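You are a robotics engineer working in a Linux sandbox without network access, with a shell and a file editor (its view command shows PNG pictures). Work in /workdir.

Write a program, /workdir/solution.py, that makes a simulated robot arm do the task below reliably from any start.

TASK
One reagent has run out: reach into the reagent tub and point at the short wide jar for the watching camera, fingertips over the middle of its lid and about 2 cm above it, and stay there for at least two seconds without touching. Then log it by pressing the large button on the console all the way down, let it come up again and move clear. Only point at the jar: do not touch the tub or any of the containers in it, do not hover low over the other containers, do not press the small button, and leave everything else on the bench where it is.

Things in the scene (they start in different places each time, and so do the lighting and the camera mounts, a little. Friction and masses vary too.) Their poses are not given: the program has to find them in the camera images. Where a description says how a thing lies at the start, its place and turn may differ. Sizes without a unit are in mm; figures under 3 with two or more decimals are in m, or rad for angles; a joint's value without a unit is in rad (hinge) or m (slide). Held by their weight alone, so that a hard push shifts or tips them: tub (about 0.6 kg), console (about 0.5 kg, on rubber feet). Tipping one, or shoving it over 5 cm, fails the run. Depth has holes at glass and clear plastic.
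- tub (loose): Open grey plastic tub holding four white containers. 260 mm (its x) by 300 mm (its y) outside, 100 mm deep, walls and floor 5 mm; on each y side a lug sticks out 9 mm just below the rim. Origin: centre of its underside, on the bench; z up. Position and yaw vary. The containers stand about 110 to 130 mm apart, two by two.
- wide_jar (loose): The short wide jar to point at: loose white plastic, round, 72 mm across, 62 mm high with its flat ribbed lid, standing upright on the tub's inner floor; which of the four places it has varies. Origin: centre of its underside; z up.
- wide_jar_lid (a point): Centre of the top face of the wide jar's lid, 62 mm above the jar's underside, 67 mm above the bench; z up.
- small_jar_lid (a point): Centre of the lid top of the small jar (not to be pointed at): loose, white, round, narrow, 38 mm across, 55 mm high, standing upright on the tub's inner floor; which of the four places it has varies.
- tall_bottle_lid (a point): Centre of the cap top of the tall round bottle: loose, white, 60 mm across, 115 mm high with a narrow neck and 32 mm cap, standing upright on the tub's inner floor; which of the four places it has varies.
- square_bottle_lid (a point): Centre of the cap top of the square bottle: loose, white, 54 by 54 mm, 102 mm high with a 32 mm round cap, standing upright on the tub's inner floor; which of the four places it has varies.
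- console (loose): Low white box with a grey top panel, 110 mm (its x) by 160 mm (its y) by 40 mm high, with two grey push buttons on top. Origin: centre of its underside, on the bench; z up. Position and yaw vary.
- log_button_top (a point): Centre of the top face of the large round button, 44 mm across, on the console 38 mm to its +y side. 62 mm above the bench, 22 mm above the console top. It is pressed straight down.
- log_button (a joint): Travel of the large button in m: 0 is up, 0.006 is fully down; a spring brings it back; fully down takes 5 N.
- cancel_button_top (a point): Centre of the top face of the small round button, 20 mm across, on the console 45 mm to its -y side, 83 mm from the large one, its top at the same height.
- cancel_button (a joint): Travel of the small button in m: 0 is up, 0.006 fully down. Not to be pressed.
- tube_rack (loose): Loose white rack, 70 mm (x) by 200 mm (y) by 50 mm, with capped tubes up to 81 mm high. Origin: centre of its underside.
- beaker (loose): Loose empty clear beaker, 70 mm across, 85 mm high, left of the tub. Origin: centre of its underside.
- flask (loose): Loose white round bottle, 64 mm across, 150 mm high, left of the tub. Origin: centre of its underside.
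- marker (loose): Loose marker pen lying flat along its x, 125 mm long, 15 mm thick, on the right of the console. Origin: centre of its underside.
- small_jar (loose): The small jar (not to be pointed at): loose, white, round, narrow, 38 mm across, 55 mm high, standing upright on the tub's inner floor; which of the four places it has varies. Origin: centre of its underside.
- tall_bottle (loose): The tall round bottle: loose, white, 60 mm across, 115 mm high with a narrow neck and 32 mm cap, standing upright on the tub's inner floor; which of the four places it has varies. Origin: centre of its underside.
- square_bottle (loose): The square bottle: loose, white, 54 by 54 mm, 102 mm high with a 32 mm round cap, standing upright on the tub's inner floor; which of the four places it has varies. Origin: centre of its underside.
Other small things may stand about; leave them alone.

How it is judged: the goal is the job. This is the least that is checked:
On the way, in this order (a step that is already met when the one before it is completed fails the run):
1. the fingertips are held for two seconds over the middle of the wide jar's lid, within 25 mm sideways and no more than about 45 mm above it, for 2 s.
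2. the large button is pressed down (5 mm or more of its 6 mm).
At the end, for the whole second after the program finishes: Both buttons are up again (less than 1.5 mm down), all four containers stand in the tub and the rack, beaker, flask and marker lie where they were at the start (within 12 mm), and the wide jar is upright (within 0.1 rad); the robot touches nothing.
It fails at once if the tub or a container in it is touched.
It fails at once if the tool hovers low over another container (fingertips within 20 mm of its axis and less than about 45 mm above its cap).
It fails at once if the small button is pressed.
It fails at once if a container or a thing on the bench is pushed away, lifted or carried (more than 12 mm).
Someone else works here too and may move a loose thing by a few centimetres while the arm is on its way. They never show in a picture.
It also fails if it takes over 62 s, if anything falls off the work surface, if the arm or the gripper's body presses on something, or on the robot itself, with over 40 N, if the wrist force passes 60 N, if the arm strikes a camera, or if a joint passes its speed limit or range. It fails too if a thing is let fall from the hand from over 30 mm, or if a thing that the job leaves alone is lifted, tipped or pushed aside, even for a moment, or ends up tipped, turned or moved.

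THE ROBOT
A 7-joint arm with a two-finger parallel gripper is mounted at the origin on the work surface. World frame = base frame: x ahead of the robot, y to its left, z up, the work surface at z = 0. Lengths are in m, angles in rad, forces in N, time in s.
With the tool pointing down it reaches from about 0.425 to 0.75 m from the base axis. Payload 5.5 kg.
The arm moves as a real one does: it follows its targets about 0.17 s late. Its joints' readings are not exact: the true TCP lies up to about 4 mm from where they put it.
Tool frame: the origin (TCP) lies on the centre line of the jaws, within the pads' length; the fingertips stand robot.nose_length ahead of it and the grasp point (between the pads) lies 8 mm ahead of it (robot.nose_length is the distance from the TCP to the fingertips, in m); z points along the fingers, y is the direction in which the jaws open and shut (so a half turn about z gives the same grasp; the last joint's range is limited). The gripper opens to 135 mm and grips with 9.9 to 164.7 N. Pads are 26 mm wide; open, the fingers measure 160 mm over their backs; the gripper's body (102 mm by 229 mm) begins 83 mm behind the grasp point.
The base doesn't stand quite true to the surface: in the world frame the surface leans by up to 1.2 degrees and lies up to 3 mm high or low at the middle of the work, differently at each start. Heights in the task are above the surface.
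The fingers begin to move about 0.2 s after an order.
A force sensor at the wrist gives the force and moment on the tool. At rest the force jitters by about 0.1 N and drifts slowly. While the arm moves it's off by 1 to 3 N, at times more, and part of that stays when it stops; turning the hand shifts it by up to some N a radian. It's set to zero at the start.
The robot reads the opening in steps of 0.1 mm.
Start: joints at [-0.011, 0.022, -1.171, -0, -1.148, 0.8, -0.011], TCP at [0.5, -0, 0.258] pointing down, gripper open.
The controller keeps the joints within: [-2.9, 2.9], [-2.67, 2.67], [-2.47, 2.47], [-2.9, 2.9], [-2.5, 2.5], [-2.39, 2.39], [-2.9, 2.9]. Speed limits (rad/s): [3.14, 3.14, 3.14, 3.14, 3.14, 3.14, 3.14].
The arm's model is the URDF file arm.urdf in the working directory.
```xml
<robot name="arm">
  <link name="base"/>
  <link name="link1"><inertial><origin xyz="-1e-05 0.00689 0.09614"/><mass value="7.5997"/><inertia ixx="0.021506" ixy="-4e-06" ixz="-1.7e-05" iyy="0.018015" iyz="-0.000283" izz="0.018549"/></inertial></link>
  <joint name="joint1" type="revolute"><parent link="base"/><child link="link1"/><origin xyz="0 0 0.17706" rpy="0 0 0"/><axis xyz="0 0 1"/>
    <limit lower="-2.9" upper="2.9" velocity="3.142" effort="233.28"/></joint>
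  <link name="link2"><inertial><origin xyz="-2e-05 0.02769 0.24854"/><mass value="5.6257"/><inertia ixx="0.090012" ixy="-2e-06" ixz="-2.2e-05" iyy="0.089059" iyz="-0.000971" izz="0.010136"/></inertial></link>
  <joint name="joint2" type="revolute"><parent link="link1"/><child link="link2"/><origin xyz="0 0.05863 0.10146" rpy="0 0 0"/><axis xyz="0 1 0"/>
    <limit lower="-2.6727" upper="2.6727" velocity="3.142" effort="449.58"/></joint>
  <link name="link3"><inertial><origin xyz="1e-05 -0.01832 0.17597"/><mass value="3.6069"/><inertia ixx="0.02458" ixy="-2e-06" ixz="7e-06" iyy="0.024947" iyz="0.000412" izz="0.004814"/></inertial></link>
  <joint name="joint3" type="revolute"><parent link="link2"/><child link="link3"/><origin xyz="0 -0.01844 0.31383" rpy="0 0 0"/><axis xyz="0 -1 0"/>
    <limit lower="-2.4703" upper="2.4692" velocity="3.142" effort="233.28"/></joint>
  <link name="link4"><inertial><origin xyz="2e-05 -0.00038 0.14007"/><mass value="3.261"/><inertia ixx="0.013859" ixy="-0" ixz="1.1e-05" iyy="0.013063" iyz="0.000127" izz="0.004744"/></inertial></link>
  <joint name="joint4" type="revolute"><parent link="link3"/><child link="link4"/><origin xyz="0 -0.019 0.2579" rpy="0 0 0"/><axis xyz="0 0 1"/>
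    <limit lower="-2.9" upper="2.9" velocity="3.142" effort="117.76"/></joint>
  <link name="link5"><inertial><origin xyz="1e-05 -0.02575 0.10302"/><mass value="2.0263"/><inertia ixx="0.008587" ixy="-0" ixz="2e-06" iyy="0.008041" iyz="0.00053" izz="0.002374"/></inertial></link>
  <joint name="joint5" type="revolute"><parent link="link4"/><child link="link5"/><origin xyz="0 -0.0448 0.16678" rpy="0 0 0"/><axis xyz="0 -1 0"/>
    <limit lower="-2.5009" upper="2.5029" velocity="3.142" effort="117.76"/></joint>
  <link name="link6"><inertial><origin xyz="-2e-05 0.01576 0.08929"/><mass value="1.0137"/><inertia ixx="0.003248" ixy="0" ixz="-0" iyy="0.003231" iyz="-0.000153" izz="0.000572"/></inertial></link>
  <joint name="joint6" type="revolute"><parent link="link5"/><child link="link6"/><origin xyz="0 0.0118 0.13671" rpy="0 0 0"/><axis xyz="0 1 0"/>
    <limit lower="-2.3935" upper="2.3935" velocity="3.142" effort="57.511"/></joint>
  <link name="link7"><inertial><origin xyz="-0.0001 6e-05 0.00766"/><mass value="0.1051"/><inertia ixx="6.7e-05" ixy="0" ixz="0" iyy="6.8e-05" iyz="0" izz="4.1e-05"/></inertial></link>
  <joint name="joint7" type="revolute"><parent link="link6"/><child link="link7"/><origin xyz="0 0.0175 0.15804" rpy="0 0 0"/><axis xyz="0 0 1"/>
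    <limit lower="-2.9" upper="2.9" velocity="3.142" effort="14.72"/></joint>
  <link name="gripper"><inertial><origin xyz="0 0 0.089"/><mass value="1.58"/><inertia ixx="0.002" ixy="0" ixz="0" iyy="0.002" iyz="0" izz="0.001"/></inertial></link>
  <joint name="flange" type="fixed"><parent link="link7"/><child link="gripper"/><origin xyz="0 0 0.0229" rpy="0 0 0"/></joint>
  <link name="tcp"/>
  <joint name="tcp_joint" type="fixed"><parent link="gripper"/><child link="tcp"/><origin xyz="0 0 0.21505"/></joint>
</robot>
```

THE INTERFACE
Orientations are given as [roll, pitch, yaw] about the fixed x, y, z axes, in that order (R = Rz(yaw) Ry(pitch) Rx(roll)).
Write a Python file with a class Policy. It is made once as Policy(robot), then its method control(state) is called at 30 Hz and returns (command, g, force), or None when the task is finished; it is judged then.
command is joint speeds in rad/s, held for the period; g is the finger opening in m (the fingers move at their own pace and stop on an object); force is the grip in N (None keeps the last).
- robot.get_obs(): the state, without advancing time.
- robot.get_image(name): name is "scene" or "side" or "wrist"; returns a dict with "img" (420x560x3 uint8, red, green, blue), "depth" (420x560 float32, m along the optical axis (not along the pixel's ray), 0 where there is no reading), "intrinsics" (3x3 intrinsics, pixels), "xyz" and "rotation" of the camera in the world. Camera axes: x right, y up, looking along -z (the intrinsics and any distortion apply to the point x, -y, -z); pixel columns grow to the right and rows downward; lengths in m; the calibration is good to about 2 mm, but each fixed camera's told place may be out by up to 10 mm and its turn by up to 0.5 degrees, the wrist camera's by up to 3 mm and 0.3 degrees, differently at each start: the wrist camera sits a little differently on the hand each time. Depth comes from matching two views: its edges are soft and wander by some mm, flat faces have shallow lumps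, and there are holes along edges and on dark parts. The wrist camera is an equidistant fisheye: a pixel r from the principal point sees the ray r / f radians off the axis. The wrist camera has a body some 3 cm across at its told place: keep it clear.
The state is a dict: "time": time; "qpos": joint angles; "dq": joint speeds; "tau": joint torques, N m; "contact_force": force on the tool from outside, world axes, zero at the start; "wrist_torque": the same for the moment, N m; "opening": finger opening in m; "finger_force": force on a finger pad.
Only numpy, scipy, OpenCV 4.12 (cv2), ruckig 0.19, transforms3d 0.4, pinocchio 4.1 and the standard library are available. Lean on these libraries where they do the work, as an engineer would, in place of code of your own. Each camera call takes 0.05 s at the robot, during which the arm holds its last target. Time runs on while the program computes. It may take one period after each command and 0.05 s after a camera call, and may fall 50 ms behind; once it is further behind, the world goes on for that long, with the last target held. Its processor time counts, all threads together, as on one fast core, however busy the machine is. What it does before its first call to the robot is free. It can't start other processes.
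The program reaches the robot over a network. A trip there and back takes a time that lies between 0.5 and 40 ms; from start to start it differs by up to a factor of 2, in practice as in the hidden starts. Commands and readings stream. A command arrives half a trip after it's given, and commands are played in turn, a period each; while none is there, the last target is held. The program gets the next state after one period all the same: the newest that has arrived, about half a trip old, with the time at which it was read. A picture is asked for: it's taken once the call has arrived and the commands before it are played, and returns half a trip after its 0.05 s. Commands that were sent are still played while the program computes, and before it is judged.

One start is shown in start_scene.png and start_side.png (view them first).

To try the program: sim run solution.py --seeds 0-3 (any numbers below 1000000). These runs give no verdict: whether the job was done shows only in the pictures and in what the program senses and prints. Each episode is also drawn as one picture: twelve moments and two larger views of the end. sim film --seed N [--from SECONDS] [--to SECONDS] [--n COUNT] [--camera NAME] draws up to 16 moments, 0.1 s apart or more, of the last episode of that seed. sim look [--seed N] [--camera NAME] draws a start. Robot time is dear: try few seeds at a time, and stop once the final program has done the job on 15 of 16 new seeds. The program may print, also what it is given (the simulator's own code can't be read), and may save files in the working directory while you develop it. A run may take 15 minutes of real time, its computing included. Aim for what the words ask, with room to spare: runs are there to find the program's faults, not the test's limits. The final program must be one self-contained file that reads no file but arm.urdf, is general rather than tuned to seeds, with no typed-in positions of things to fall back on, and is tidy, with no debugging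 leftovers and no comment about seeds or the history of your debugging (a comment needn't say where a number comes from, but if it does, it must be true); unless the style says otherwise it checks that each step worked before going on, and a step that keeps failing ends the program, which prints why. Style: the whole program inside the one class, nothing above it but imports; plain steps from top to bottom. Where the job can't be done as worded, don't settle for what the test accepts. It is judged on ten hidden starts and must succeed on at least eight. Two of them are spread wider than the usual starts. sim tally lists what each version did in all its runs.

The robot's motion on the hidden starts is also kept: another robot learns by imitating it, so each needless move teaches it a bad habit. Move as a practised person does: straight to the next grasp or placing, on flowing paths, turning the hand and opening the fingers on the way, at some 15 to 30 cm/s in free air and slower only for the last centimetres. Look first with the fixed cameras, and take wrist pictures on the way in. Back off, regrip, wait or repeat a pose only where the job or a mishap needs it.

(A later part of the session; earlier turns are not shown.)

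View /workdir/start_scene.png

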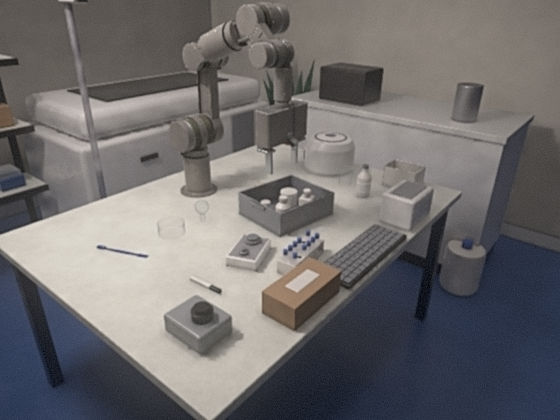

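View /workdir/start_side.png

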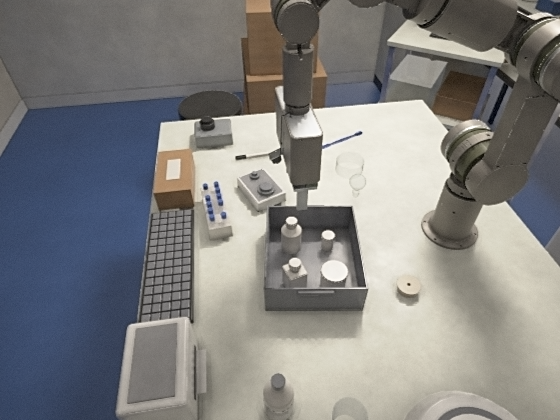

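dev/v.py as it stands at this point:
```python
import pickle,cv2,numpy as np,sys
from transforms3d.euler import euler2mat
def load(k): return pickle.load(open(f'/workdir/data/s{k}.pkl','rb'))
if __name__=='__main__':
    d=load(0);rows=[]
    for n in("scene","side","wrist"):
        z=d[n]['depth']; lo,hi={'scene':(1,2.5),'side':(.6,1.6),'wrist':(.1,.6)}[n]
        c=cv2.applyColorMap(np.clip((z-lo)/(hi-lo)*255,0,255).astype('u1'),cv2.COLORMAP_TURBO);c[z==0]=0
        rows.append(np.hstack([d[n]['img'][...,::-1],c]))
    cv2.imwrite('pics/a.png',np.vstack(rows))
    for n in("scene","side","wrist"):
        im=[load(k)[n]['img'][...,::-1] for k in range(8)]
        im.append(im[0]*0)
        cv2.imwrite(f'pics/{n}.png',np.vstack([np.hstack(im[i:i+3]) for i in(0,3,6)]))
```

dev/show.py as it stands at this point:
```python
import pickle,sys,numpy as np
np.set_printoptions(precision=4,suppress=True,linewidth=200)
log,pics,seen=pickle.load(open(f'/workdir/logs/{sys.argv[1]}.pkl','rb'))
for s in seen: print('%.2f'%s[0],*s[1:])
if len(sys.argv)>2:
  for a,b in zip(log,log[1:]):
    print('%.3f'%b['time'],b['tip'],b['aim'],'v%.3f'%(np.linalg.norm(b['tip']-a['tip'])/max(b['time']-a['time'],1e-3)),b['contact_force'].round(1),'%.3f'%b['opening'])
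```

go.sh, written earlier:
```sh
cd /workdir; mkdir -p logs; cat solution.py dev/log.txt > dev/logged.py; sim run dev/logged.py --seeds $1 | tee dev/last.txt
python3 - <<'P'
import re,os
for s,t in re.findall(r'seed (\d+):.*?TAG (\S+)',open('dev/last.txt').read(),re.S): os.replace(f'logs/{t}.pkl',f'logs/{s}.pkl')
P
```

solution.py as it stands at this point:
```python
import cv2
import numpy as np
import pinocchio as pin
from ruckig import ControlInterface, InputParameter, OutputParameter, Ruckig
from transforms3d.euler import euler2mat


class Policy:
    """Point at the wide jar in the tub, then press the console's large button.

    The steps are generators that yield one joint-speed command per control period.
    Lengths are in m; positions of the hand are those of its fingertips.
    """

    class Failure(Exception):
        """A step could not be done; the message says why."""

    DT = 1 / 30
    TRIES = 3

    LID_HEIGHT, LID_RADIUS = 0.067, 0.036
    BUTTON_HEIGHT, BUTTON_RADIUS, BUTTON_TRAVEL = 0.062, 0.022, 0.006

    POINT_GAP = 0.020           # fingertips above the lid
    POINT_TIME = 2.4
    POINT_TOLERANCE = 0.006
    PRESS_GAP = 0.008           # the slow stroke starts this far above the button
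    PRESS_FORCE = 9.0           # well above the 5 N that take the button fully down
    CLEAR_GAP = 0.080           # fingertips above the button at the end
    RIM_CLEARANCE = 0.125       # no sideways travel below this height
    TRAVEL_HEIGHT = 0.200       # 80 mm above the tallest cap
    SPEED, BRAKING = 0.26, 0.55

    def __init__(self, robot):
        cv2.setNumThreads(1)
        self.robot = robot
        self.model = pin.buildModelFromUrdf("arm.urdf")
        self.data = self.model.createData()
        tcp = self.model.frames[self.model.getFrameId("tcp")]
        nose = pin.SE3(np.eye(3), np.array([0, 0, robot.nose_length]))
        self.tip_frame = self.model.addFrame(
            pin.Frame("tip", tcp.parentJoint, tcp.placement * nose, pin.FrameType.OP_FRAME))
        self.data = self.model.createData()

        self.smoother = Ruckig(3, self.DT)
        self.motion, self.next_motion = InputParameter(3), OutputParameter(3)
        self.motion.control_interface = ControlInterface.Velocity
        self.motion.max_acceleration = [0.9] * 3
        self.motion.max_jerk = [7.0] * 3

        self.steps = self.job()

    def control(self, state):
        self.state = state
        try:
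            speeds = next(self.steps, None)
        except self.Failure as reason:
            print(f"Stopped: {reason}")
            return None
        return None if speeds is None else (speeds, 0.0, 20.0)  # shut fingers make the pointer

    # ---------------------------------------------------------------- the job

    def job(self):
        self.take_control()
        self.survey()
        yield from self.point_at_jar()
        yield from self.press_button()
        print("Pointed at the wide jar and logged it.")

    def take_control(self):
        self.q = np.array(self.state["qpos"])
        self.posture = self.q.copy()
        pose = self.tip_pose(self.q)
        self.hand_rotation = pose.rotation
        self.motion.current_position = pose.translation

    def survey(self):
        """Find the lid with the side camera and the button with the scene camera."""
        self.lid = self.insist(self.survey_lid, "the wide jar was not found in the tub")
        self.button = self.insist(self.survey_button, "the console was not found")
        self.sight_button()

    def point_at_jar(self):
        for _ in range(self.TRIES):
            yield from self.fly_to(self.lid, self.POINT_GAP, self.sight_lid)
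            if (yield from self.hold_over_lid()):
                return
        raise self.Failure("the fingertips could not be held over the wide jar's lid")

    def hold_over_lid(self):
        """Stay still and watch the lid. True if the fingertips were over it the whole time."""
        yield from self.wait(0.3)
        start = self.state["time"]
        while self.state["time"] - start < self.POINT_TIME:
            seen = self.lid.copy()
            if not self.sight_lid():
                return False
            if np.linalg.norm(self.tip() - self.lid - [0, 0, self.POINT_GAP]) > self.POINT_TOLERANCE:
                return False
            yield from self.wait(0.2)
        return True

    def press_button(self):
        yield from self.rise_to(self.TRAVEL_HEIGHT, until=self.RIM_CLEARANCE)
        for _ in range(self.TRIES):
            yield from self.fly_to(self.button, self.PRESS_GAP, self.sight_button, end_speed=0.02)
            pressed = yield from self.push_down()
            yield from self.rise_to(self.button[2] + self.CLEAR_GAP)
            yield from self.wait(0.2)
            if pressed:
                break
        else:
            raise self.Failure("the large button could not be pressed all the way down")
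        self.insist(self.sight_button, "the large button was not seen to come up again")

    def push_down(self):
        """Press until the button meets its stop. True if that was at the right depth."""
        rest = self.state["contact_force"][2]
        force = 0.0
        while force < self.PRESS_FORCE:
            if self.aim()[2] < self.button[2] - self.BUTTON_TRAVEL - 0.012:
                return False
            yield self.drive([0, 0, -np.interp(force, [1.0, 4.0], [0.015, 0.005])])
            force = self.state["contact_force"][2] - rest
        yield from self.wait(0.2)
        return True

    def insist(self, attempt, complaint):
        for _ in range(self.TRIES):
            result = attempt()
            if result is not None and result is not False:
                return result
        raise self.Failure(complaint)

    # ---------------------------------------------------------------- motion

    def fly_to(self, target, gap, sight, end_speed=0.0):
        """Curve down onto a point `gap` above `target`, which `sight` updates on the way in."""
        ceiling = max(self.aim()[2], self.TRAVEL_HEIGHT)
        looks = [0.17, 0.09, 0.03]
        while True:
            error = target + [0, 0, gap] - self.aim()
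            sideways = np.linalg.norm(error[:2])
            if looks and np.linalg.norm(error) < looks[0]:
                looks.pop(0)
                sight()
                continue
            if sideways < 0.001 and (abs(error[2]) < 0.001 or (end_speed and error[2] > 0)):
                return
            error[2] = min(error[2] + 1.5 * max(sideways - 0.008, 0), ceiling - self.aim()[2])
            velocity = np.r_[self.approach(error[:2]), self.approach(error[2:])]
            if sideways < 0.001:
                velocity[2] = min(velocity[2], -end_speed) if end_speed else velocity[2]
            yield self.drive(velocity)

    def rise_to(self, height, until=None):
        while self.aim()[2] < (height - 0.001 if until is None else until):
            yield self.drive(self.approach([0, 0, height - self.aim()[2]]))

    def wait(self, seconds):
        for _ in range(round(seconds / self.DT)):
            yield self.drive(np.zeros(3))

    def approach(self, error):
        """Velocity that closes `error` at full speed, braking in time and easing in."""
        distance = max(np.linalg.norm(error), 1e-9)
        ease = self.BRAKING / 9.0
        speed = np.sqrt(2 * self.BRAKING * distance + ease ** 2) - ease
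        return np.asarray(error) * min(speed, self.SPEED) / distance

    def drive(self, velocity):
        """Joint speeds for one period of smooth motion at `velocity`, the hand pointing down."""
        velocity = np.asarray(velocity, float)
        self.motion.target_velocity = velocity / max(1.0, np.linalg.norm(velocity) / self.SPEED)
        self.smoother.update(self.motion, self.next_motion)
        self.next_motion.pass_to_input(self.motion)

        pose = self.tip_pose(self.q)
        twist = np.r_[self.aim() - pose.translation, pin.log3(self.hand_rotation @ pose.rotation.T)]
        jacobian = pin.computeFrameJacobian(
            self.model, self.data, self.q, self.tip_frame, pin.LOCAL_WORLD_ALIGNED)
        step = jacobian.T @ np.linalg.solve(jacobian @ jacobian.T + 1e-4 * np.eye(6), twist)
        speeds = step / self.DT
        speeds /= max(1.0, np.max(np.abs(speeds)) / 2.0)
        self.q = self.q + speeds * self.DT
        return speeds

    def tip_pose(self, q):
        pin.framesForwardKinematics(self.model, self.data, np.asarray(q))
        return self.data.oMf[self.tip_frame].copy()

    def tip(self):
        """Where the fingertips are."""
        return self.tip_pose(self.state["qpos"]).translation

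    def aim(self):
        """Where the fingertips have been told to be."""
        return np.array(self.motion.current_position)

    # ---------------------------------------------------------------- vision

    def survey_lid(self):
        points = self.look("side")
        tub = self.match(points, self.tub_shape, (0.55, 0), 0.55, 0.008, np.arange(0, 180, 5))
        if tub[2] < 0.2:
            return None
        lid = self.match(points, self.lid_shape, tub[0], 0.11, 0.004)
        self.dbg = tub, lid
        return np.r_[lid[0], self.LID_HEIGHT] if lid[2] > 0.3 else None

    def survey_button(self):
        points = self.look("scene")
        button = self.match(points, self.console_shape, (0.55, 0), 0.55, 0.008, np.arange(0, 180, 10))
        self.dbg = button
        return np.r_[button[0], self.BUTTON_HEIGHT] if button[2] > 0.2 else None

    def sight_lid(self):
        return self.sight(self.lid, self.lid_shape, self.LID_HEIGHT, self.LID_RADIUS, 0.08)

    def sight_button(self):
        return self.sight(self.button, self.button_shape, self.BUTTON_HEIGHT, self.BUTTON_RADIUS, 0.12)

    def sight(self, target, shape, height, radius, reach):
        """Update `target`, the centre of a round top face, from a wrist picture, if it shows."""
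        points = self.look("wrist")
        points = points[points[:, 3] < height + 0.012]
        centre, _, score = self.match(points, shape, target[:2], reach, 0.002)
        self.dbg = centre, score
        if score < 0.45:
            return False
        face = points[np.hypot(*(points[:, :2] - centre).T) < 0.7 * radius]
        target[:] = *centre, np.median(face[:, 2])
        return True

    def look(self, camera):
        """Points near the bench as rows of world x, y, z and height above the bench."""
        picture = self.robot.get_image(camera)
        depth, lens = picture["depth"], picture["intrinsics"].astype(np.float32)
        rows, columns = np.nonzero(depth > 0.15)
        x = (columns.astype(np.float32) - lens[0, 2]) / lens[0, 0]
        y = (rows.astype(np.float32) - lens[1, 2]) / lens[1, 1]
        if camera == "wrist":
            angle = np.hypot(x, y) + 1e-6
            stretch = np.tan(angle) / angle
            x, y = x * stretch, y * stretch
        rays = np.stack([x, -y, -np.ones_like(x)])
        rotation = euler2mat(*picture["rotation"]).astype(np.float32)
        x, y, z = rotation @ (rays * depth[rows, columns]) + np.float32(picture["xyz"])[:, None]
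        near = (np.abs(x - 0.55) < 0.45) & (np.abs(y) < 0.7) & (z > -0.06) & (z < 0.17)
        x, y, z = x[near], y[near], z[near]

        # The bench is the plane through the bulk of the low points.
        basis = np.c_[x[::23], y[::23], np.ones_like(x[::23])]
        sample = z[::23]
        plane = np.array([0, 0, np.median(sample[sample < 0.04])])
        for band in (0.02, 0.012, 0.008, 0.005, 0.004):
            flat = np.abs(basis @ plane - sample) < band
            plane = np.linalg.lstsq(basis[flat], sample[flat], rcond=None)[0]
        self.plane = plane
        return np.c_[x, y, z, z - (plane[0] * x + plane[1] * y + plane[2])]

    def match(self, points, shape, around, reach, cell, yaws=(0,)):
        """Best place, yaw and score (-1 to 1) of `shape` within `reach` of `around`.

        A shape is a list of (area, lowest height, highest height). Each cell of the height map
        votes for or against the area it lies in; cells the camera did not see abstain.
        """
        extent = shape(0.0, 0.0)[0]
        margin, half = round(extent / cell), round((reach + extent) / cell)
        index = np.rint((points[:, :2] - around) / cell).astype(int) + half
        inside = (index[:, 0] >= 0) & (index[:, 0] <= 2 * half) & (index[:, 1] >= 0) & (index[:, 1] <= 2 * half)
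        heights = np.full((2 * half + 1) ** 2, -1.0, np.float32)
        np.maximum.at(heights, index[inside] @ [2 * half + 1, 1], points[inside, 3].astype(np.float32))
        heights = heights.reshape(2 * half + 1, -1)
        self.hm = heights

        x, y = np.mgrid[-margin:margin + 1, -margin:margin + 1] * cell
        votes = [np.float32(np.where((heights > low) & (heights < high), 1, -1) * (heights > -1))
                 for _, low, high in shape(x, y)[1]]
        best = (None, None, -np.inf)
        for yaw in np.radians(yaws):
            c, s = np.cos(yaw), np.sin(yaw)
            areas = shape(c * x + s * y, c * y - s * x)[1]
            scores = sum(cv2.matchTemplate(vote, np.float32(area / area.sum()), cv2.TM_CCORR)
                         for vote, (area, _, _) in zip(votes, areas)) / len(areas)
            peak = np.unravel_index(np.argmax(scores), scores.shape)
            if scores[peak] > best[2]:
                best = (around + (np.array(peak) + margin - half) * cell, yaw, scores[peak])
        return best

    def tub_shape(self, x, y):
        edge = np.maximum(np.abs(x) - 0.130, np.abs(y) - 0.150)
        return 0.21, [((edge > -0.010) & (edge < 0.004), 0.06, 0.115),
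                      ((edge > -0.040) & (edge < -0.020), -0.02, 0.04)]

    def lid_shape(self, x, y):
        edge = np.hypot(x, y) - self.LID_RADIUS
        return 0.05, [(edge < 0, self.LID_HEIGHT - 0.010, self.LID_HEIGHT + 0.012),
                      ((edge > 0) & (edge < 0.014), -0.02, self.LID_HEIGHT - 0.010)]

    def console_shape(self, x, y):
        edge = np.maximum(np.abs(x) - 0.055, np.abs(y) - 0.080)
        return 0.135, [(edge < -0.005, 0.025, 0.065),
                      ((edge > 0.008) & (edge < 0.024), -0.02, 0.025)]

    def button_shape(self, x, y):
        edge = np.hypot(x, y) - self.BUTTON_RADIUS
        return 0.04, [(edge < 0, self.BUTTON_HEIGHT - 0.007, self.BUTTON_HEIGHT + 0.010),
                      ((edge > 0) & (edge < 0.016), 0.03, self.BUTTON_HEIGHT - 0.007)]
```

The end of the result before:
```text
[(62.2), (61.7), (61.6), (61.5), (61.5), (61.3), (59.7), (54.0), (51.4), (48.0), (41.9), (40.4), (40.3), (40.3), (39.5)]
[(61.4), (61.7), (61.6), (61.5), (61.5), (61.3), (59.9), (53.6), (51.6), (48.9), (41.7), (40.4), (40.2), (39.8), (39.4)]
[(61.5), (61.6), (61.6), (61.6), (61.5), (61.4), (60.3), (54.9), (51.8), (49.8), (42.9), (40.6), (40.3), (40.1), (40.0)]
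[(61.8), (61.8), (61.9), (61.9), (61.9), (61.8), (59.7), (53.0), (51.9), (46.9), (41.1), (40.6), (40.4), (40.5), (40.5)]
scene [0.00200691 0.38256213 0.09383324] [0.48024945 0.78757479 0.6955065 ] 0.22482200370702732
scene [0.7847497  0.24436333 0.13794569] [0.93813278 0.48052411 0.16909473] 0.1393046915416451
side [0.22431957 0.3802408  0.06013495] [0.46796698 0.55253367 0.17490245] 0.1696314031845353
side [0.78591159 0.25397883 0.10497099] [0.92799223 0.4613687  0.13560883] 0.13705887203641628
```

```bash
cd /workdir; cat > solution.py <<'E'
import cv2
import numpy as np
import pinocchio as pin
from ruckig import ControlInterface, InputParameter, OutputParameter, Ruckig
from transforms3d.euler import euler2mat


class Policy:
    """Point at the wide jar in the tub, then press the console's large button.

    The steps are generators that yield one joint-speed command per control period.
    Units are m, s and N. The hand always points down, and its position is that of its fingertips.
    """

    class Failure(Exception):
        """A step could not be done; the message says why."""

    DT = 1 / 30
    TRIES = 3

    LID_HEIGHT, LID_RADIUS = 0.067, 0.036
    BUTTON_HEIGHT, BUTTON_RADIUS, BUTTON_TRAVEL = 0.062, 0.022, 0.006
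    WORK_CENTRE, WORK_REACH = (0.55, 0.0), 0.55     # the part of the bench that is searched

    POINT_GAP = 0.020                   # fingertips above the lid
    POINT_TIME = 2.1
    POINT_TOLERANCE = 0.007
    PRESS_GAP = 0.005                   # the slow stroke starts this far above the button
    PRESS_SPEEDS = (0.020, 0.005)       # before and after the button is felt
    PRESS_FORCE = 9.0                   # well above the 5 N that take the button fully down
    CLEAR_GAP = 0.080                   # fingertips above the button at the end
    RIM_CLEARANCE = 0.125               # leaving the tub, sideways travel starts at this height
    TRAVEL_HEIGHT = 0.200               # 80 mm above the tallest cap
    SPEED, BRAKING = 0.26, 0.55
    LOOK_DISTANCES = (0.16, 0.08, 0.03)  # wrist pictures are taken this far from a goal
    BUMP_FORCE = 20.0

    def __init__(self, robot):
        cv2.setNumThreads(1)
        self.robot = robot
        self.model = pin.buildModelFromUrdf("arm.urdf")
        tcp = self.model.frames[self.model.getFrameId("tcp")]
        nose = pin.SE3(np.eye(3), np.array([0, 0, robot.nose_length]))
        self.tip_frame = self.model.addFrame(
            pin.Frame("tip", tcp.parentJoint, tcp.placement * nose, pin.FrameType.OP_FRAME))
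        self.data = self.model.createData()

        self.smoother = Ruckig(3, self.DT)
        self.motion, self.next_motion = InputParameter(3), OutputParameter(3)
        self.motion.control_interface = ControlInterface.Velocity
        self.motion.max_acceleration = [0.9] * 3
        self.motion.max_jerk = [7.0] * 3

        self.lid, self.button = np.zeros(3), np.zeros(3)    # top centres, updated by each sighting
        self.steps = self.job()

    def control(self, state):
        self.state = state
        speeds = next(self.steps, None)
        return None if speeds is None else (speeds, 0.0, 20.0)  # shut fingers make the pointer

    # ------------------------------------------------------------------ the job

    def job(self):
        self.take_control()
        try:
            self.insist(self.find_lid, "the wide jar was not found in the tub")
            self.insist(self.find_console, "the console was not found")
            self.sight_button()
            yield from self.point_at_jar()
            yield from self.press_button()
            print("Pointed at the wide jar and logged it.")
        except self.Failure as reason:
            print(f"Stopped: {reason}.")
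            yield from self.wait(0.4)

    def take_control(self):
        self.q = np.array(self.state["qpos"])
        pose = self.tip_pose(self.q)
        self.hand_rotation = pose.rotation
        self.motion.current_position = pose.translation

    def point_at_jar(self):
        for _ in range(self.TRIES):
            arrived = yield from self.fly_to(self.lid, self.POINT_GAP, self.sight_lid)
            if arrived and (yield from self.hold_over_lid()):
                return
            if not self.sight_lid():
                yield from self.back_off(self.TRAVEL_HEIGHT)
                if not self.sight_lid():
                    self.insist(self.find_lid, "the wide jar was lost from view")
        raise self.Failure("the fingertips could not be held over the wide jar's lid")

    def hold_over_lid(self):
        """Stay still and watch the lid. True if the fingertips were over it the whole time."""
        yield from self.wait(0.3)
        start = self.state["time"]
        while self.sight_lid():
            error = self.lid + [0, 0, self.POINT_GAP] - self.tip()
            if np.linalg.norm(error) > self.POINT_TOLERANCE:
                break
            if self.state["time"] - start >= self.POINT_TIME:
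                return True
            yield from self.wait(0.15)
        return False

    def press_button(self):
        while self.aim()[2] < self.RIM_CLEARANCE:
            yield self.drive([0, 0, self.SPEED])
        for _ in range(self.TRIES):
            arrived = yield from self.fly_to(
                self.button, self.PRESS_GAP, self.sight_button, end_speed=self.PRESS_SPEEDS[0])
            if not arrived:
                yield from self.back_off(self.TRAVEL_HEIGHT)
                if not self.sight_button():
                    self.insist(self.find_console, "the console was lost from view")
                continue
            top = self.button[2]
            bottomed = yield from self.push_down()
            spot = self.tip()[:2]
            yield from self.back_off(top + self.CLEAR_GAP)
            self.insist(lambda: self.sight_button() and self.button[2] > top - self.BUTTON_TRAVEL / 2,
                        "the large button was not seen to come up again")
            if bottomed and np.linalg.norm(spot - self.button[:2]) < self.BUTTON_RADIUS / 2:
                return
        raise self.Failure("the large button could not be pressed all the way down")

    def push_down(self):
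        """Press until something resists firmly. True if it lay as deep as the button's stop."""
        stop = self.button[2] - self.BUTTON_TRAVEL
        unloaded, force = self.state["contact_force"][2], 0.0
        while force < self.PRESS_FORCE:
            if self.aim()[2] < stop - 0.015:
                return False
            yield self.drive([0, 0, -np.interp(force, [1.0, 3.5], self.PRESS_SPEEDS)])
            force = self.state["contact_force"][2] - unloaded
        yield from self.wait(0.1)
        return abs(self.tip()[2] - stop) < 0.010

    def insist(self, attempt, complaint):
        if not any(attempt() for _ in range(self.TRIES)):
            raise self.Failure(complaint)

    # ------------------------------------------------------------------ motion

    def fly_to(self, target, gap, sight, end_speed=0.0):
        """Curve down to `gap` above `target`, which `sight` updates on the way in.

        Returns False if the target does not show in the pictures taken close to it.
        """
        ceiling = max(self.aim()[2], self.TRAVEL_HEIGHT)
        looks = list(self.LOOK_DISTANCES)
        while True:
            if np.linalg.norm(self.state["contact_force"]) > self.BUMP_FORCE:
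                raise self.Failure("the hand bumped into something")
            distance = np.linalg.norm(target + [0, 0, gap] - self.aim())
            if looks and distance < looks[0]:
                looks = [look for look in looks if look <= distance]
                if not sight() and distance < self.LOOK_DISTANCES[1]:
                    return False

            error = target + [0, 0, gap] - self.aim()
            sideways = np.linalg.norm(error[:2])
            if sideways < 0.001 and (error[2] > 0 if end_speed else abs(error[2]) < 0.001):
                return True
            # A funnel: the hand may only be as low as it is close to the target's axis.
            error[2] = min(error[2] + 1.5 * max(sideways - 0.008, 0), ceiling - self.aim()[2])
            velocity = np.r_[self.approach(error[:2]), self.approach(error[2:])]
            if end_speed and sideways < 0.001:
                velocity[2] = min(velocity[2], -end_speed)
            yield self.drive(velocity)

    def back_off(self, height):
        """Go straight up to `height` and come to rest."""
        while self.aim()[2] < height - 0.001:
            yield self.drive(self.approach([0, 0, height - self.aim()[2]]))
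        yield from self.wait(0.3)

    def wait(self, seconds):
        for _ in range(round(seconds / self.DT)):
            yield self.drive([0, 0, 0])

    def approach(self, error):
        """Velocity that closes `error` at full speed, braking in time and easing in."""
        distance = max(np.linalg.norm(error), 1e-9)
        ease = 0.06
        speed = np.sqrt(2 * self.BRAKING * distance + ease ** 2) - ease
        return np.asarray(error) * min(speed, self.SPEED) / distance

    def drive(self, velocity):
        """Joint speeds for one period of jerk-limited fingertip motion at `velocity`."""
        velocity = np.asarray(velocity, float)
        self.motion.target_velocity = velocity / max(1.0, np.linalg.norm(velocity) / self.SPEED)
        self.smoother.update(self.motion, self.next_motion)
        self.next_motion.pass_to_input(self.motion)

        pose = self.tip_pose(self.q)
        twist = np.r_[self.aim() - pose.translation, pin.log3(self.hand_rotation @ pose.rotation.T)]
        jacobian = pin.computeFrameJacobian(
            self.model, self.data, self.q, self.tip_frame, pin.LOCAL_WORLD_ALIGNED)
        step = jacobian.T @ np.linalg.solve(jacobian @ jacobian.T + 1e-4 * np.eye(6), twist)
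        speeds = step / self.DT
        speeds /= max(1.0, np.max(np.abs(speeds) / (0.6 * self.model.velocityLimit)))
        self.q = self.q + speeds * self.DT
        return speeds

    def tip_pose(self, q):
        pin.framesForwardKinematics(self.model, self.data, np.asarray(q))
        return self.data.oMf[self.tip_frame].copy()

    def tip(self):
        """Where the fingertips are."""
        return self.tip_pose(self.state["qpos"]).translation

    def aim(self):
        """Where the fingertips have been told to be."""
        return np.array(self.motion.current_position)

    # ------------------------------------------------------------------ vision

    def find_lid(self):
        """Place the tub, and the wide lid inside it, with the side camera. True if found."""
        points = self.look("side")
        tub, tub_score = self.match(
            points, self.tub_shape, self.WORK_CENTRE, self.WORK_REACH, 0.008, range(0, 180, 5))
        lid, lid_score = self.match(points, self.lid_shape, tub, 0.11, 0.004)
        self.lid[:] = *lid, self.LID_HEIGHT
        return tub_score > 0.2 and lid_score > 0.3

    def find_console(self):
        """Take the console's centre in the scene camera as a first guess at the button."""
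        centre, score = self.match(self.look("scene"), self.console_shape,
                                   self.WORK_CENTRE, self.WORK_REACH, 0.008, range(0, 180, 10))
        self.button[:] = *centre, self.BUTTON_HEIGHT
        return score > 0.3

    def sight_lid(self):
        return self.sight(self.lid, self.lid_shape, self.LID_HEIGHT, self.LID_RADIUS, 0.08)

    def sight_button(self):
        return self.sight(self.button, self.button_shape, self.BUTTON_HEIGHT, self.BUTTON_RADIUS, 0.12)

    def sight(self, target, shape, height, radius, reach):
        """Update `target`, the centre of a round top face, from a wrist picture. True if seen."""
        points = self.look("wrist")
        points = points[points[:, 3] < height + 0.012]      # leaves out the fingers
        centre, score = self.match(points, shape, target[:2], reach, 0.002)
        if score < 0.45:
            return False
        face = points[np.hypot(*(points[:, :2] - centre).T) < 0.75 * radius]
        target[:] = *centre, np.median(face[:, 2])
        return True

    def look(self, camera):
        """Points near the bench, as rows of world x, y, z and height above the bench."""
        picture = self.robot.get_image(camera)
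        depth, lens = picture["depth"], np.float32(picture["intrinsics"])
        rows, columns = np.nonzero(depth > 0.15)
        x = (np.float32(columns) - lens[0, 2]) / lens[0, 0]
        y = (np.float32(rows) - lens[1, 2]) / lens[1, 1]
        if camera == "wrist":       # equidistant fisheye
            angle = np.hypot(x, y) + 1e-6
            stretch = np.tan(angle) / angle
            x, y = x * stretch, y * stretch
        local = np.stack([x, -y, -np.ones_like(x)]) * depth[rows, columns]
        rotation = np.float32(euler2mat(*picture["rotation"]))
        x, y, z = rotation @ local + np.float32(picture["xyz"])[:, None]
        near = (x > 0.1) & (x < 1.0) & (np.abs(y) < 0.7) & (z > -0.06) & (z < 0.17)
        x, y, z = x[near], y[near], z[near]

        # The bench is the plane through the bulk of the low points.
        sample = z[::23]
        basis = np.c_[x[::23], y[::23], np.ones_like(sample)]
        plane = np.array([0, 0, np.median(sample[sample < 0.04])])
        for band in (0.02, 0.012, 0.008, 0.005, 0.004):
            flat = np.abs(basis @ plane - sample) < band
            plane = np.linalg.lstsq(basis[flat], sample[flat], rcond=None)[0]
        return np.c_[x, y, z, z - (plane[0] * x + plane[1] * y + plane[2])]

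    def match(self, points, shape, around, reach, cell, yaws=(0,)):
        """Best place and score (-1 to 1) of `shape` within `reach` of `around`; yaws in degrees.

        `shape(x, y)` gives its radius and a list of (area, lowest height, highest height). Each
        cell of the height map votes for or against its area; cells that were not seen abstain.
        """
        radius, _ = shape(0.0, 0.0)
        margin, half = round(radius / cell), round((reach + radius) / cell)
        row, column = (np.rint((points[:, :2] - around) / cell).astype(int) + half).T
        size = 2 * half + 1
        inside = (row >= 0) & (row < size) & (column >= 0) & (column < size)
        heights = np.full(size * size, -np.inf)
        np.maximum.at(heights, (row * size + column)[inside], points[inside, 3])
        heights = heights.reshape(size, size)

        x, y = np.mgrid[-margin:margin + 1, -margin:margin + 1] * cell
        votes = [np.float32(np.where((heights > low) & (heights < high), 1, -1) * np.isfinite(heights))
                 for _, low, high in shape(x, y)[1]]
        best_place, best_score = None, -np.inf
        for yaw in np.radians(yaws):
            cos, sin = np.cos(yaw), np.sin(yaw)
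            _, areas = shape(cos * x + sin * y, cos * y - sin * x)
            scores = np.mean([cv2.matchTemplate(vote, np.float32(area / area.sum()), cv2.TM_CCORR)
                              for vote, (area, _, _) in zip(votes, areas)], axis=0)
            peak = np.unravel_index(np.argmax(scores), scores.shape)
            if scores[peak] > best_score:
                best_place, best_score = around + (np.array(peak) + margin - half) * cell, scores[peak]
        return best_place, best_score

    def tub_shape(self, x, y):
        """The rim, and a strip of floor inside it."""
        edge = np.maximum(np.abs(x) - 0.130, np.abs(y) - 0.150)
        return 0.21, [((edge > -0.010) & (edge < 0.004), 0.06, 0.115),
                      ((edge > -0.040) & (edge < -0.020), -0.02, 0.04)]

    def lid_shape(self, x, y):
        """The lid, and a lower ring around it."""
        edge = np.hypot(x, y) - self.LID_RADIUS
        return 0.05, [(edge < 0, self.LID_HEIGHT - 0.010, self.LID_HEIGHT + 0.012),
                      ((edge > 0) & (edge < 0.014), -0.02, self.LID_HEIGHT - 0.010)]

    def console_shape(self, x, y):
        """The top of the box with its buttons, and the bench around it."""
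        edge = np.maximum(np.abs(x) - 0.055, np.abs(y) - 0.080)
        return 0.135, [(edge < -0.005, 0.025, 0.065),
                       ((edge > 0.008) & (edge < 0.024), -0.02, 0.025)]

    def button_shape(self, x, y):
        """The large button, the collar it sits in, and the panel around that."""
        edge = np.hypot(x, y) - self.BUTTON_RADIUS
        return 0.04, [(edge < 0, self.BUTTON_HEIGHT - 0.007, self.BUTTON_HEIGHT + 0.010),
                      ((edge > 0) & (edge < 0.008), 0.044, 0.059),
                      ((edge > 0.008) & (edge < 0.018), 0.030, 0.048)]
E
python3 - <<'E'
s=open('dev/log.txt').read()
s=s.replace("target.copy(),s.tip()));return ok","target.copy(),s.tip(),s.sc));return ok\n    def match(s,*a):\n        r=super().match(*a);s.sc=round(float(r[1]),2)\n        if a[1].__name__ in('tub_shape','console_shape') or a[4]>.003: s.seen.append((s.state['time'],a[1].__name__,True,r[0],None,s.sc))\n        return r")
open('dev/log.txt','w').write(s)
E
cat > dev/sum.py <<'E'
import pickle,sys,numpy as np
np.set_printoptions(precision=0,suppress=True,linewidth=200)
f=lambda a:','.join('%.0f'%(1e3*x) for x in a)
for k in sys.argv[1:]:
    log,pics,seen=pickle.load(open(f'/workdir/logs/{k}.pkl','rb'))
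    print('== seed',k,'T %.1f'%log[-1]['time']);last=None
    for s in seen:
        if s[4] is None: print('  ',s[1],f(s[3]),s[5]);continue
        key=(s[1],s[2],tuple(np.rint(s[4]*300)))
        if key!=last or not s[2]: print('   %.2f'%s[0],s[1],'' if s[2] else 'MISS',f(s[3]),'tip',f(s[4]),s[5])
        last=key
    T=np.array([l['time'] for l in log]);X=np.array([l['tip'] for l in log]);F=np.array([l['contact_force'] for l in log])
    L=[s for s in seen if s[1]=='lid'][-1][3];B=[s for s in seen if s[1]=='btn'][-1][3]
    m=np.linalg.norm(X-L-[0,0,.02],axis=1)<.007;i=X[:,2].argmin()
    print('   hold %.2f'%(np.ptp(T[m]) if m.any() else 0),'off',f(np.median(X[m],0)-L),'maxF before press %.1f'%np.linalg.norm(F[T<T[m].max()+1.5],axis=1).max(),'| bottom-btn',f(X[i]-B),'Fz %.1f'%F[:,2].max())
E
bash dev/go.sh 1-4 | grep -v -e TAG -e printed; python3 dev/sum.py 1 2 3 4
```

```text
seed 1: ran (11.22 s)
  peaks (forces smoothed over 0.04 s; joint_speed as a share of its limit): {'wrist_N': 14.33, 'joint_speed': 0.14}
    Pointed at the wide jar and logged it.
seed 2: ran (11.17 s)
  peaks (forces smoothed over 0.04 s; joint_speed as a share of its limit): {'wrist_N': 16.07, 'joint_speed': 0.15}
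    Pointed at the wide jar and logged it.
seed 3: ran (10.92 s, 0.12 s of it while the program computed)
  peaks (forces smoothed over 0.04 s; joint_speed as a share of its limit): {'wrist_N': 15.55, 'joint_speed': 0.17}
    Pointed at the wide jar and logged it.
seed 4: ran (10.74 s)
  peaks (forces smoothed over 0.04 s; joint_speed as a share of its limit): {'wrist_N': 14.95, 'joint_speed': 0.15}
    Pointed at the wide jar and logged it.
seed 1 drawn, picture: /workdir/pics/film_13_1.png
seed 2 drawn, picture: /workdir/pics/film_13_2.png
seed 3 drawn, picture: /workdir/pics/film_13_3.png
seed 4 drawn, picture: /workdir/pics/film_13_4.png
4 run
== seed 1 T 9.9
   tub_shape 606,248 0.7
   lid_shape 574,176 0.76
   console_shape 582,-344 0.8
   0.00 btn  568,-302,62 tip 500,0,238 0.71
   0.86 lid  576,176,65 tip 535,80,240 0.78
   1.28 lid  576,178,65 tip 566,152,201 0.78
   1.57 lid  574,178,65 tip 575,172,144 0.73
   2.28 lid  574,178,65 tip 575,178,87 0.62
   6.67 btn  568,-302,61 tip 570,-171,203 0.9
   7.13 btn  570,-302,61 tip 567,-266,183 0.9
   7.45 btn  570,-302,61 tip 570,-297,123 0.68
   9.88 btn  572,-304,61 tip 571,-302,141 0.73
   hold 2.89 off -0,-0,20 maxF before press 2.8 | bottom-btn -1,2,-6 Fz 14.1
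== seed 2 T 9.8
   tub_shape 542,208 0.73
   lid_shape 598,152 0.7
   console_shape 470,-376 0.75
   0.00 btn  462,-342,55 tip 500,0,238 0.67
   0.83 lid  590,148,67 tip 544,67,239 0.69
   1.23 lid  590,148,67 tip 580,126,203 0.79
   1.52 lid  588,148,67 tip 590,144,145 0.71
   2.22 lid  588,148,67 tip 588,148,88 0.61
   6.65 btn  466,-342,55 tip 492,-222,203 0.88
   7.12 btn  468,-344,55 tip 470,-311,181 0.91
   7.41 btn  466,-344,55 tip 468,-337,122 0.72
   9.80 btn  466,-344,55 tip 467,-344,135 0.75
   hold 2.77 off 0,-0,21 maxF before press 2.8 | bottom-btn 1,0,-5 Fz 15.5
== seed 3 T 9.4
   tub_shape 614,72 0.64
   lid_shape 558,132 0.65
   console_shape 414,-264 0.7
   0.00 btn  414,-218,58 tip 500,0,238 0.86
   0.69 lid  556,130,66 tip 519,42,239 0.68
   1.08 lid  554,132,66 tip 547,106,206 0.8
   1.37 lid  554,132,66 tip 555,126,149 0.71
   2.08 lid  554,132,66 tip 555,132,88 0.61
   6.11 btn  414,-220,58 tip 459,-107,203 0.91
   6.57 btn  416,-220,58 tip 422,-191,174 0.91
   6.85 btn  414,-222,57 tip 415,-214,126 0.71
   9.43 btn  416,-222,57 tip 415,-222,137 0.72
   hold 2.86 off 2,0,21 maxF before press 3.6 | bottom-btn -1,-0,-8 Fz 14.8
== seed 4 T 9.4
   tub_shape 518,176 0.63
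   lid_shape 558,96 0.72
   console_shape 478,-384 0.71
   0.00 btn  482,-340,65 tip 500,0,238 0.69
   0.53 lid  562,100,66 tip 509,12,240 0.67
   0.95 lid  562,102,66 tip 544,72,200 0.72
   1.23 lid  560,102,66 tip 558,94,146 0.68
   1.96 lid  560,102,66 tip 560,102,87 0.59
   6.22 btn  484,-340,64 tip 505,-208,202 0.92
   6.71 btn  484,-342,64 tip 486,-308,183 0.89
   7.00 btn  484,-342,64 tip 485,-336,129 0.7
   9.38 btn  484,-342,64 tip 485,-343,144 0.7
   hold 2.90 off 0,0,21 maxF before press 3.0 | bottom-btn 1,-0,-4 Fz 14.7
```

```bash
cd /workdir; cat > dev/fp.py <<'E'
import sys,pickle;sys.path.insert(0,'.')
from v import *
import solution
from solution import Policy
class R:
    nose_length=.019
    def get_image(s,n): return s.p
r=R();p=Policy(r)
def rest(P,c,rad): return P[np.hypot(*(P[:,:2]-c).T)>rad]
def two(P,shape,around,reach,cell,yaws,rad):
    a,s=p.match(P,shape,around,reach,cell,yaws);b,t=p.match(rest(P,a,rad),shape,around,reach,cell,yaws);return a,'%.2f/%.2f@%s'%(s,t,(b*1e3).round())
for k in range(8):
    d=load(k);r.p=d['side'];P=p.look('side')
    t,a=two(P,p.tub_shape,(.55,0),.55,.008,range(0,180,5),.2);l,b=two(P,p.lid_shape,t,.11,.004,(0,),.05)
    r.p=d['scene'];c,cc=two(p.look('scene'),p.console_shape,(.55,0),.55,.008,range(0,180,10),.1)
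    print(k,'tub',a,'lid',b,'con',cc)
for k in sys.argv[1:]:
    log,pics,seen=pickle.load(open(f'logs/{k}.pkl','rb'));W=[q for q in pics if q[0]=='wrist'];S=[s for s in seen if s[4] is not None];o=[]
    for i in (0,1,2,3,4,-4,-3,-2,-1):
        r.p=W[i][2];P=p.look('wrist');lid=S[i][1]=='lid';P=P[P[:,3]<(.079 if lid else .074)]
        o.append(S[i][1]+'%.2f'%p.match(rest(P,S[i][3][:2],.045 if lid else .035),p.lid_shape if lid else p.button_shape,S[i][3][:2],.14,.002)[1])
    print(k,o)
E
OMP_NUM_THREADS=1 python3 dev/fp.py 1 2 3 4
```

```text
0 tub 0.50/0.31@[ 662. -416.] lid 0.69/0.29@[582. 212.] con 0.75/0.46@[878. -32.]
1 tub 0.74/0.32@[ 678. -376.] lid 0.72/0.28@[502. 136.] con 0.78/0.41@[870. 120.]
2 tub 0.65/0.35@[ 598. -304.] lid 0.67/0.25@[674.  -4.] con 0.68/0.35@[ 198. -320.]
3 tub 0.68/0.28@[ 574. -328.] lid 0.78/0.32@[650. 320.] con 0.77/0.37@[ 198. -312.]
4 tub 0.66/0.31@[ 662. -376.] lid 0.71/0.27@[598. 228.] con 0.73/0.60@[862.  32.]
5 tub 0.64/0.29@[ 670. -432.] lid 0.70/0.31@[494. 200.] con 0.78/0.35@[ 198. -328.]
6 tub 0.49/0.30@[838. -88.] lid 0.60/0.26@[438.  -8.] con 0.68/0.42@[846.   0.]
7 tub 0.62/0.27@[854. -88.] lid 0.73/0.26@[562. 124.] con 0.76/0.40@[854. 144.]
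1 ['btn0.16', 'lid0.24', 'lid0.34', 'lid0.24', 'lid0.28', 'btn0.18', 'btn0.18', 'btn0.18', 'btn0.18']
2 ['btn0.15', 'lid0.56', 'lid0.62', 'lid0.61', 'lid0.62', 'btn0.19', 'btn0.19', 'btn0.18', 'btn0.18']
3 ['btn0.17', 'lid0.32', 'lid0.33', 'lid0.34', 'lid0.32', 'btn0.19', 'btn0.19', 'btn0.18', 'btn0.18']
4 ['btn0.15', 'lid0.34', 'lid0.44', 'lid0.46', 'lid0.31', 'btn0.18', 'btn0.19', 'btn0.18', 'btn0.18']
```

```bash
cd /workdir; python3 - <<'E'
s=open('solution.py').read()
def rep(a,b):
    global s
    assert s.count(a)==1,a
    s=s.replace(a,b)
rep("""        points = points[points[:, 3] < height + 0.012]      # leaves out the fingers
""","""        fingers = (points[:, 3] > height + 0.008) & (np.hypot(*(points[:, :2] - self.tip()[:2]).T) < 0.04)
        points = points[~fingers]
""")
rep("self.LID_HEIGHT - 0.010, self.LID_HEIGHT + 0.012)","self.LID_HEIGHT - 0.009, self.LID_HEIGHT + 0.007)")
rep("-0.02, self.LID_HEIGHT - 0.010)","-0.02, self.LID_HEIGHT - 0.009)")
rep("(edge < -0.005, 0.025, 0.065)","(edge < -0.005, 0.031, 0.065)")
rep("(edge < 0.024), -0.02, 0.025)","(edge < 0.024), -0.02, 0.020)")
rep("""    LOOK_DISTANCES = (0.16, 0.08, 0.03)  # wrist pictures are taken this far from a goal
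""","")
rep("""    POINT_GAP = 0.020 ""","""    LID_LOOKS = (0.16, 0.08, 0.03)      # distances left to go at which wrist pictures are taken
    BUTTON_LOOKS = (0.16, 0.06, 0.01)
    POINT_GAP = 0.020 """)
rep("self.POINT_GAP, self.sight_lid)","self.POINT_GAP, self.sight_lid, self.LID_LOOKS)")
rep("""self.fly_to(
                self.button, self.PRESS_GAP, self.sight_button, end_speed=self.PRESS_SPEEDS[0])""","""self.fly_to(self.button, self.PRESS_GAP, self.sight_button,
                                             self.BUTTON_LOOKS, end_speed=self.PRESS_SPEEDS[0])""")
rep("gap, sight, end_speed","gap, sight, looks, end_speed")
rep("        looks = list(self.LOOK_DISTANCES)\n","        close = looks[1]\n")
rep("distance < self.LOOK_DISTANCES[1]","distance < close")
open('solution.py','w').write(s)
s=open('dev/fp.py').read()
s=s.replace("P=P[P[:,3]<(.079 if lid else .074)]","P=P[~((P[:,3]>(.075 if lid else .07))&(np.hypot(*(P[:,:2]-S[i][4][:2]).T)<.04))];t=p.match(P,p.lid_shape if lid else p.button_shape,S[i][3][:2],.14,.002)")
s=s.replace("S[i][1]+'%.2f'%","S[i][1]+'%.2f(%.0f)/'%(t[1],1e3*np.linalg.norm(t[0]-S[i][3][:2]))+'%.2f'%")
open('dev/fp.py','w').write(s)
E
OMP_NUM_THREADS=1 python3 dev/fp.py 1 2 3 4
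```

```text
0 tub 0.50/0.31@[ 662. -416.] lid 0.69/0.29@[582. 212.] con 0.68/0.37@[670. -88.]
1 tub 0.74/0.32@[ 678. -376.] lid 0.72/0.20@[470. 252.] con 0.74/0.34@[ 198. -312.]
2 tub 0.65/0.35@[ 598. -304.] lid 0.67/0.18@[538.  -8.] con 0.67/0.35@[ 198. -320.]
3 tub 0.68/0.28@[ 574. -328.] lid 0.79/0.22@[538. 304.] con 0.71/0.37@[ 198. -312.]
4 tub 0.66/0.31@[ 662. -376.] lid 0.70/0.19@[546. 108.] con 0.70/0.35@[ 198. -320.]
5 tub 0.64/0.29@[ 670. -432.] lid 0.70/0.30@[494. 200.] con 0.73/0.35@[ 198. -328.]
6 tub 0.49/0.30@[838. -88.] lid 0.60/0.19@[534.  12.] con 0.65/0.37@[ 190. -312.]
7 tub 0.62/0.27@[854. -88.] lid 0.73/0.20@[470. 192.] con 0.72/0.35@[ 198. -304.]
1 ['btn0.70(0)/0.16', 'lid0.78(0)/0.24', 'lid0.78(0)/0.24', 'lid0.73(0)/0.24', 'lid0.61(2)/0.24', 'btn0.90(0)/0.18', 'btn0.90(0)/0.18', 'btn0.69(0)/0.18', 'btn0.74(0)/0.18']
2 ['btn0.67(0)/0.15', 'lid0.66(0)/0.32', 'lid0.79(0)/0.30', 'lid0.70(0)/0.24', 'lid0.59(2)/0.27', 'btn0.88(0)/0.19', 'btn0.91(0)/0.19', 'btn0.73(0)/0.18', 'btn0.76(0)/0.18']
3 ['btn0.86(0)/0.17', 'lid0.65(0)/0.31', 'lid0.80(0)/0.30', 'lid0.71(0)/0.30', 'lid0.60(0)/0.24', 'btn0.91(0)/0.19', 'btn0.91(0)/0.19', 'btn0.71(0)/0.18', 'btn0.74(0)/0.18']
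4 ['btn0.69(0)/0.15', 'lid0.62(0)/0.29', 'lid0.70(0)/0.25', 'lid0.68(0)/0.28', 'lid0.58(0)/0.23', 'btn0.92(0)/0.18', 'btn0.89(0)/0.19', 'btn0.71(0)/0.18', 'btn0.72(0)/0.18']
```

```bash
cd /workdir; sed -i 's/tub_score > 0.2 and lid_score > 0.3/tub_score > 0.3 and lid_score > 0.4/; s/return score > 0.3$/return score > 0.4/' solution.py
cp dev/log.txt dev/log0.txt
inj(){ cp dev/log0.txt dev/log.txt; cat >> dev/log.txt <<E
_P2=Policy
class Policy(_P2):
    nl=0;nb=0;shift=np.zeros(3)
    def look(s,c):
        P=super().look(c);P[P[:,2]<(s.tip()[2]-.005 if c=='wrist' else 1),:2]+=s.shift[:2];return P
    def find_lid(s): s.shift=np.array([$3,0]);return super().find_lid()
    def sight_lid(s): s.nl+=1;s.shift=np.array([$3,0])*(s.nl<=$1);return super().sight_lid()
    def sight_button(s): s.nb+=1;s.shift=np.array([$4,0])*(s.nb<=$2);return super().sight_button()
E
}
inj 2 3 -0.03,0.02 0.02,-0.03; bash dev/go.sh 5-5 | grep -v -e TAG -e printed; python3 dev/sum.py 5
inj 5 4 -0.03,-0.015 -0.035,0.01; bash dev/go.sh 6-6 | grep -v -e TAG -e printed; python3 dev/sum.py 6; cp dev/log0.txt dev/log.txt; python3 dev/show.py 5 1 | awk '$1>1.6 && $1<3.2 && /v0/' | cut -c1-70
```

```text
seed 5: ran (13.9 s)
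  peaks (forces smoothed over 0.04 s; joint_speed as a share of its limit): {'wrist_N': 15.38, 'joint_speed': 0.16}
    Pointed at the wide jar and logged it.
seed 5 drawn, picture: /workdir/pics/film_14_5.png
1 run
== seed 5 T 12.6
   tub_shape 438,296 0.66
   lid_shape 502,364 0.75
   console_shape 510,-216 0.71
   0.00 btn  544,-216,55 tip 500,0,238 0.78
   1.52 lid  504,366,68 tip 503,257,239 0.79
   1.95 lid  500,366,68 tip 503,337,201 0.57
   2.23 lid  530,346,68 tip 504,361,145 0.48
   3.73 lid  530,346,69 tip 531,345,88 0.57
   5.03 lid  530,346,69 tip 530,347,89 0.56
   8.49 btn  544,-216,55 tip 540,-97,205 0.93
   9.01 btn  546,-216,55 tip 544,-196,158 0.87
   9.37 btn  526,-186,55 tip 546,-214,92 0.83
   12.55 btn  526,-186,55 tip 527,-187,134 0.69
   hold 2.97 off 0,1,20 maxF before press 3.8 | bottom-btn 1,-0,-3 Fz 14.4
seed 6: ran (14.87 s, 0.07 s of it while the program computed)
  peaks (forces smoothed over 0.04 s; joint_speed as a share of its limit): {'wrist_N': 14.06, 'joint_speed': 0.15}
    Pointed at the wide jar and logged it.
seed 6 drawn, picture: /workdir/pics/film_15_6.png
1 run
== seed 6 T 13.5
   tub_shape 446,48 0.49
   lid_shape 514,-16 0.64
   console_shape 526,-320 0.7
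   0.00 btn  528,-260,65 tip 500,0,238 0.74
   0.00 lid  516,-30,69 tip 500,0,238 0.78
   0.71 lid  516,-30,69 tip 509,-14,206 0.79
   1.00 lid  516,-28,69 tip 516,-27,150 0.57
   1.72 lid MISS 516,-28,69 tip 517,-29,91 0.36
   1.72 lid MISS 516,-28,69 tip 517,-29,91 0.34
   2.89 lid  544,-14,69 tip 517,-28,198 0.62
   3.36 lid  546,-14,69 tip 520,-24,195 0.61
   3.65 lid  544,-14,69 tip 541,-17,146 0.65
   4.33 lid  544,-14,69 tip 544,-14,91 0.61
   7.83 btn  528,-260,64 tip 537,-129,200 0.88
   8.38 btn  528,-260,63 tip 529,-241,169 0.65
   8.76 btn MISS 528,-260,63 tip 529,-260,98 0.18
   10.15 btn  564,-272,64 tip 528,-261,199 0.55
   10.75 btn  564,-270,64 tip 546,-268,170 0.66
   11.14 btn  564,-268,64 tip 564,-271,98 0.58
   13.46 btn  564,-270,63 tip 565,-269,143 0.76
   hold 2.89 off 0,0,21 maxF before press 3.7 | bottom-btn 0,1,-7 Fz 14.3
1.617 [0.5028 0.2797 0.2365] [0.5018 0.315  0.2245] v0.243 [ 0.8  3.6 
1.650 [0.5027 0.2857 0.2355] [0.5019 0.3217 0.2191] v0.184 [0.6 1.3 0.
1.683 [0.5026 0.2913 0.2343] [0.5021 0.3278 0.213 ] v0.172 [0.2 0.2 0.
1.717 [0.5024 0.2971 0.2324] [0.5023 0.3332 0.2064] v0.180 [-0.1 -0.7 
1.750 [0.5024 0.3031 0.2298] [0.5025 0.338  0.1993] v0.197 [ 0.1 -0.6 
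1.783 [0.5021 0.3089 0.2262] [0.5027 0.3424 0.192 ] v0.206 [-0.2 -0.6 
1.817 [0.5013 0.3144 0.2218] [0.5029 0.3464 0.1844] v0.211 [-0.1 -0.6 
1.850 [0.5006 0.3196 0.2174] [0.5031 0.35   0.1766] v0.208 [-0.8 -1.  
1.883 [0.5011 0.3254 0.213 ] [0.5033 0.3532 0.1686] v0.217 [-1.3  0.1 
1.917 [0.5022 0.3312 0.2076] [0.5035 0.3561 0.1608] v0.240 [0.9 0.7 1.
1.950 [0.5034 0.3366 0.2012] [0.5036 0.3586 0.153 ] v0.255 [0.1 0.5 1.
2.033 [0.5044 0.3471 0.1828] [0.5034 0.3609 0.1454] v0.254 [ 1.7  1.3 
2.067 [0.5043 0.3499 0.1765] [0.503  0.3628 0.1381] v0.208 [1.3 0.6 0.
2.100 [0.5041 0.3522 0.1706] [0.5023 0.3642 0.1313] v0.189 [ 0.8 -0.5 
2.133 [0.5041 0.3544 0.1647] [0.5016 0.3653 0.1251] v0.190 [0.  0.1 0.
2.167 [0.5041 0.3566 0.1584] [0.501  0.366  0.1194] v0.198 [0.4 0.3 0.
2.200 [0.504  0.3587 0.1519] [0.5004 0.3665 0.1143] v0.206 [0.  0.8 0.
2.233 [0.5037 0.3605 0.1453] [0.5001 0.3666 0.1096] v0.206 [ 0.5  0.3 
2.325 [0.5023 0.3639 0.1286] [0.5001 0.3665 0.1058] v0.186 [-0.6 -0.3 
2.358 [0.5018 0.3646 0.1242] [0.5006 0.366  0.1028] v0.134 [-0.9 -0.1 
2.392 [0.5014 0.3651 0.1205] [0.5015 0.3653 0.1009] v0.114 [-0.8 -0.6 
2.425 [0.5012 0.3655 0.117 ] [0.5029 0.3643 0.1   ] v0.107 [-0.8 -1.  
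2.458 [0.5012 0.3658 0.1136] [0.5046 0.3631 0.1   ] v0.102 [-0.8 -0.3 
2.492 [0.5014 0.3658 0.1104] [0.5068 0.3616 0.1011] v0.094 [ 0.5 -1.  
2.525 [0.5015 0.3659 0.1077] [0.5094 0.3598 0.1031] v0.081 [-0.1 -0.7 
2.558 [0.5017 0.3661 0.1056] [0.5123 0.3579 0.1059] v0.063 [ 0.1 -0.5 
2.592 [0.5022 0.366  0.1043] [0.5154 0.3558 0.1091] v0.043 [-0.8  0.7 
2.625 [0.5032 0.3653 0.1034] [0.5185 0.3538 0.1126] v0.045 [-0.5  0.7 
2.658 [0.5045 0.3639 0.1023] [0.5215 0.3518 0.116 ] v0.065 [-1.2 -0.1 
2.692 [0.5067 0.3624 0.102 ] [0.5244 0.3499 0.1192] v0.079 [-1.5 -0.5 
2.725 [0.5099 0.3612 0.103 ] [0.5271 0.3481 0.1217] v0.110 [-0.1  0.9 
2.758 [0.5131 0.3595 0.1053] [0.5297 0.3464 0.1235] v0.127 [ 0.4  0.1 
2.792 [0.516  0.3575 0.1082] [0.532  0.3449 0.1243] v0.139 [ 0.6  0.1 
2.825 [0.5189 0.3553 0.1114] [0.5339 0.3435 0.1241] v0.145 [ 0.2 -0.6 
2.858 [0.5218 0.3532 0.1146] [0.5354 0.3425 0.1228] v0.143 [-0.4 -0.2 
2.892 [0.5247 0.3512 0.1173] [0.5363 0.3418 0.1206] v0.133 [ 0.7 -0.7 
2.925 [0.5275 0.3493 0.1194] [0.5366 0.3415 0.1174] v0.119 [ 1.5 -0.8 
2.958 [0.53   0.3477 0.1208] [0.5365 0.3415 0.1135] v0.099 [ 1.3 -0.6 
2.992 [0.5321 0.3462 0.1213] [0.536  0.3417 0.1091] v0.079 [ 0.9 -1.1 
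3.025 [0.5338 0.3449 0.1208] [0.5354 0.3421 0.1045] v0.064 [ 1.3 -0.5 
3.058 [0.5348 0.3438 0.1197] [0.5346 0.3425 0.0999] v0.056 [ 0.2 -1.1 
3.092 [0.5354 0.343  0.1188] [0.5337 0.3431 0.0956] v0.041 [ 0.2 -0.4 
3.125 [0.5354 0.3424 0.1174] [0.5328 0.3437 0.0919] v0.046 [ 0.1 -1.4 
3.158 [0.5353 0.3421 0.1148] [0.5319 0.3443 0.089 ] v0.080 [ 0.2 -1.9 
3.192 [0.5354 0.3422 0.1111] [0.5311 0.3449 0.087 ] v0.108 [ 0.4 -0.7
```

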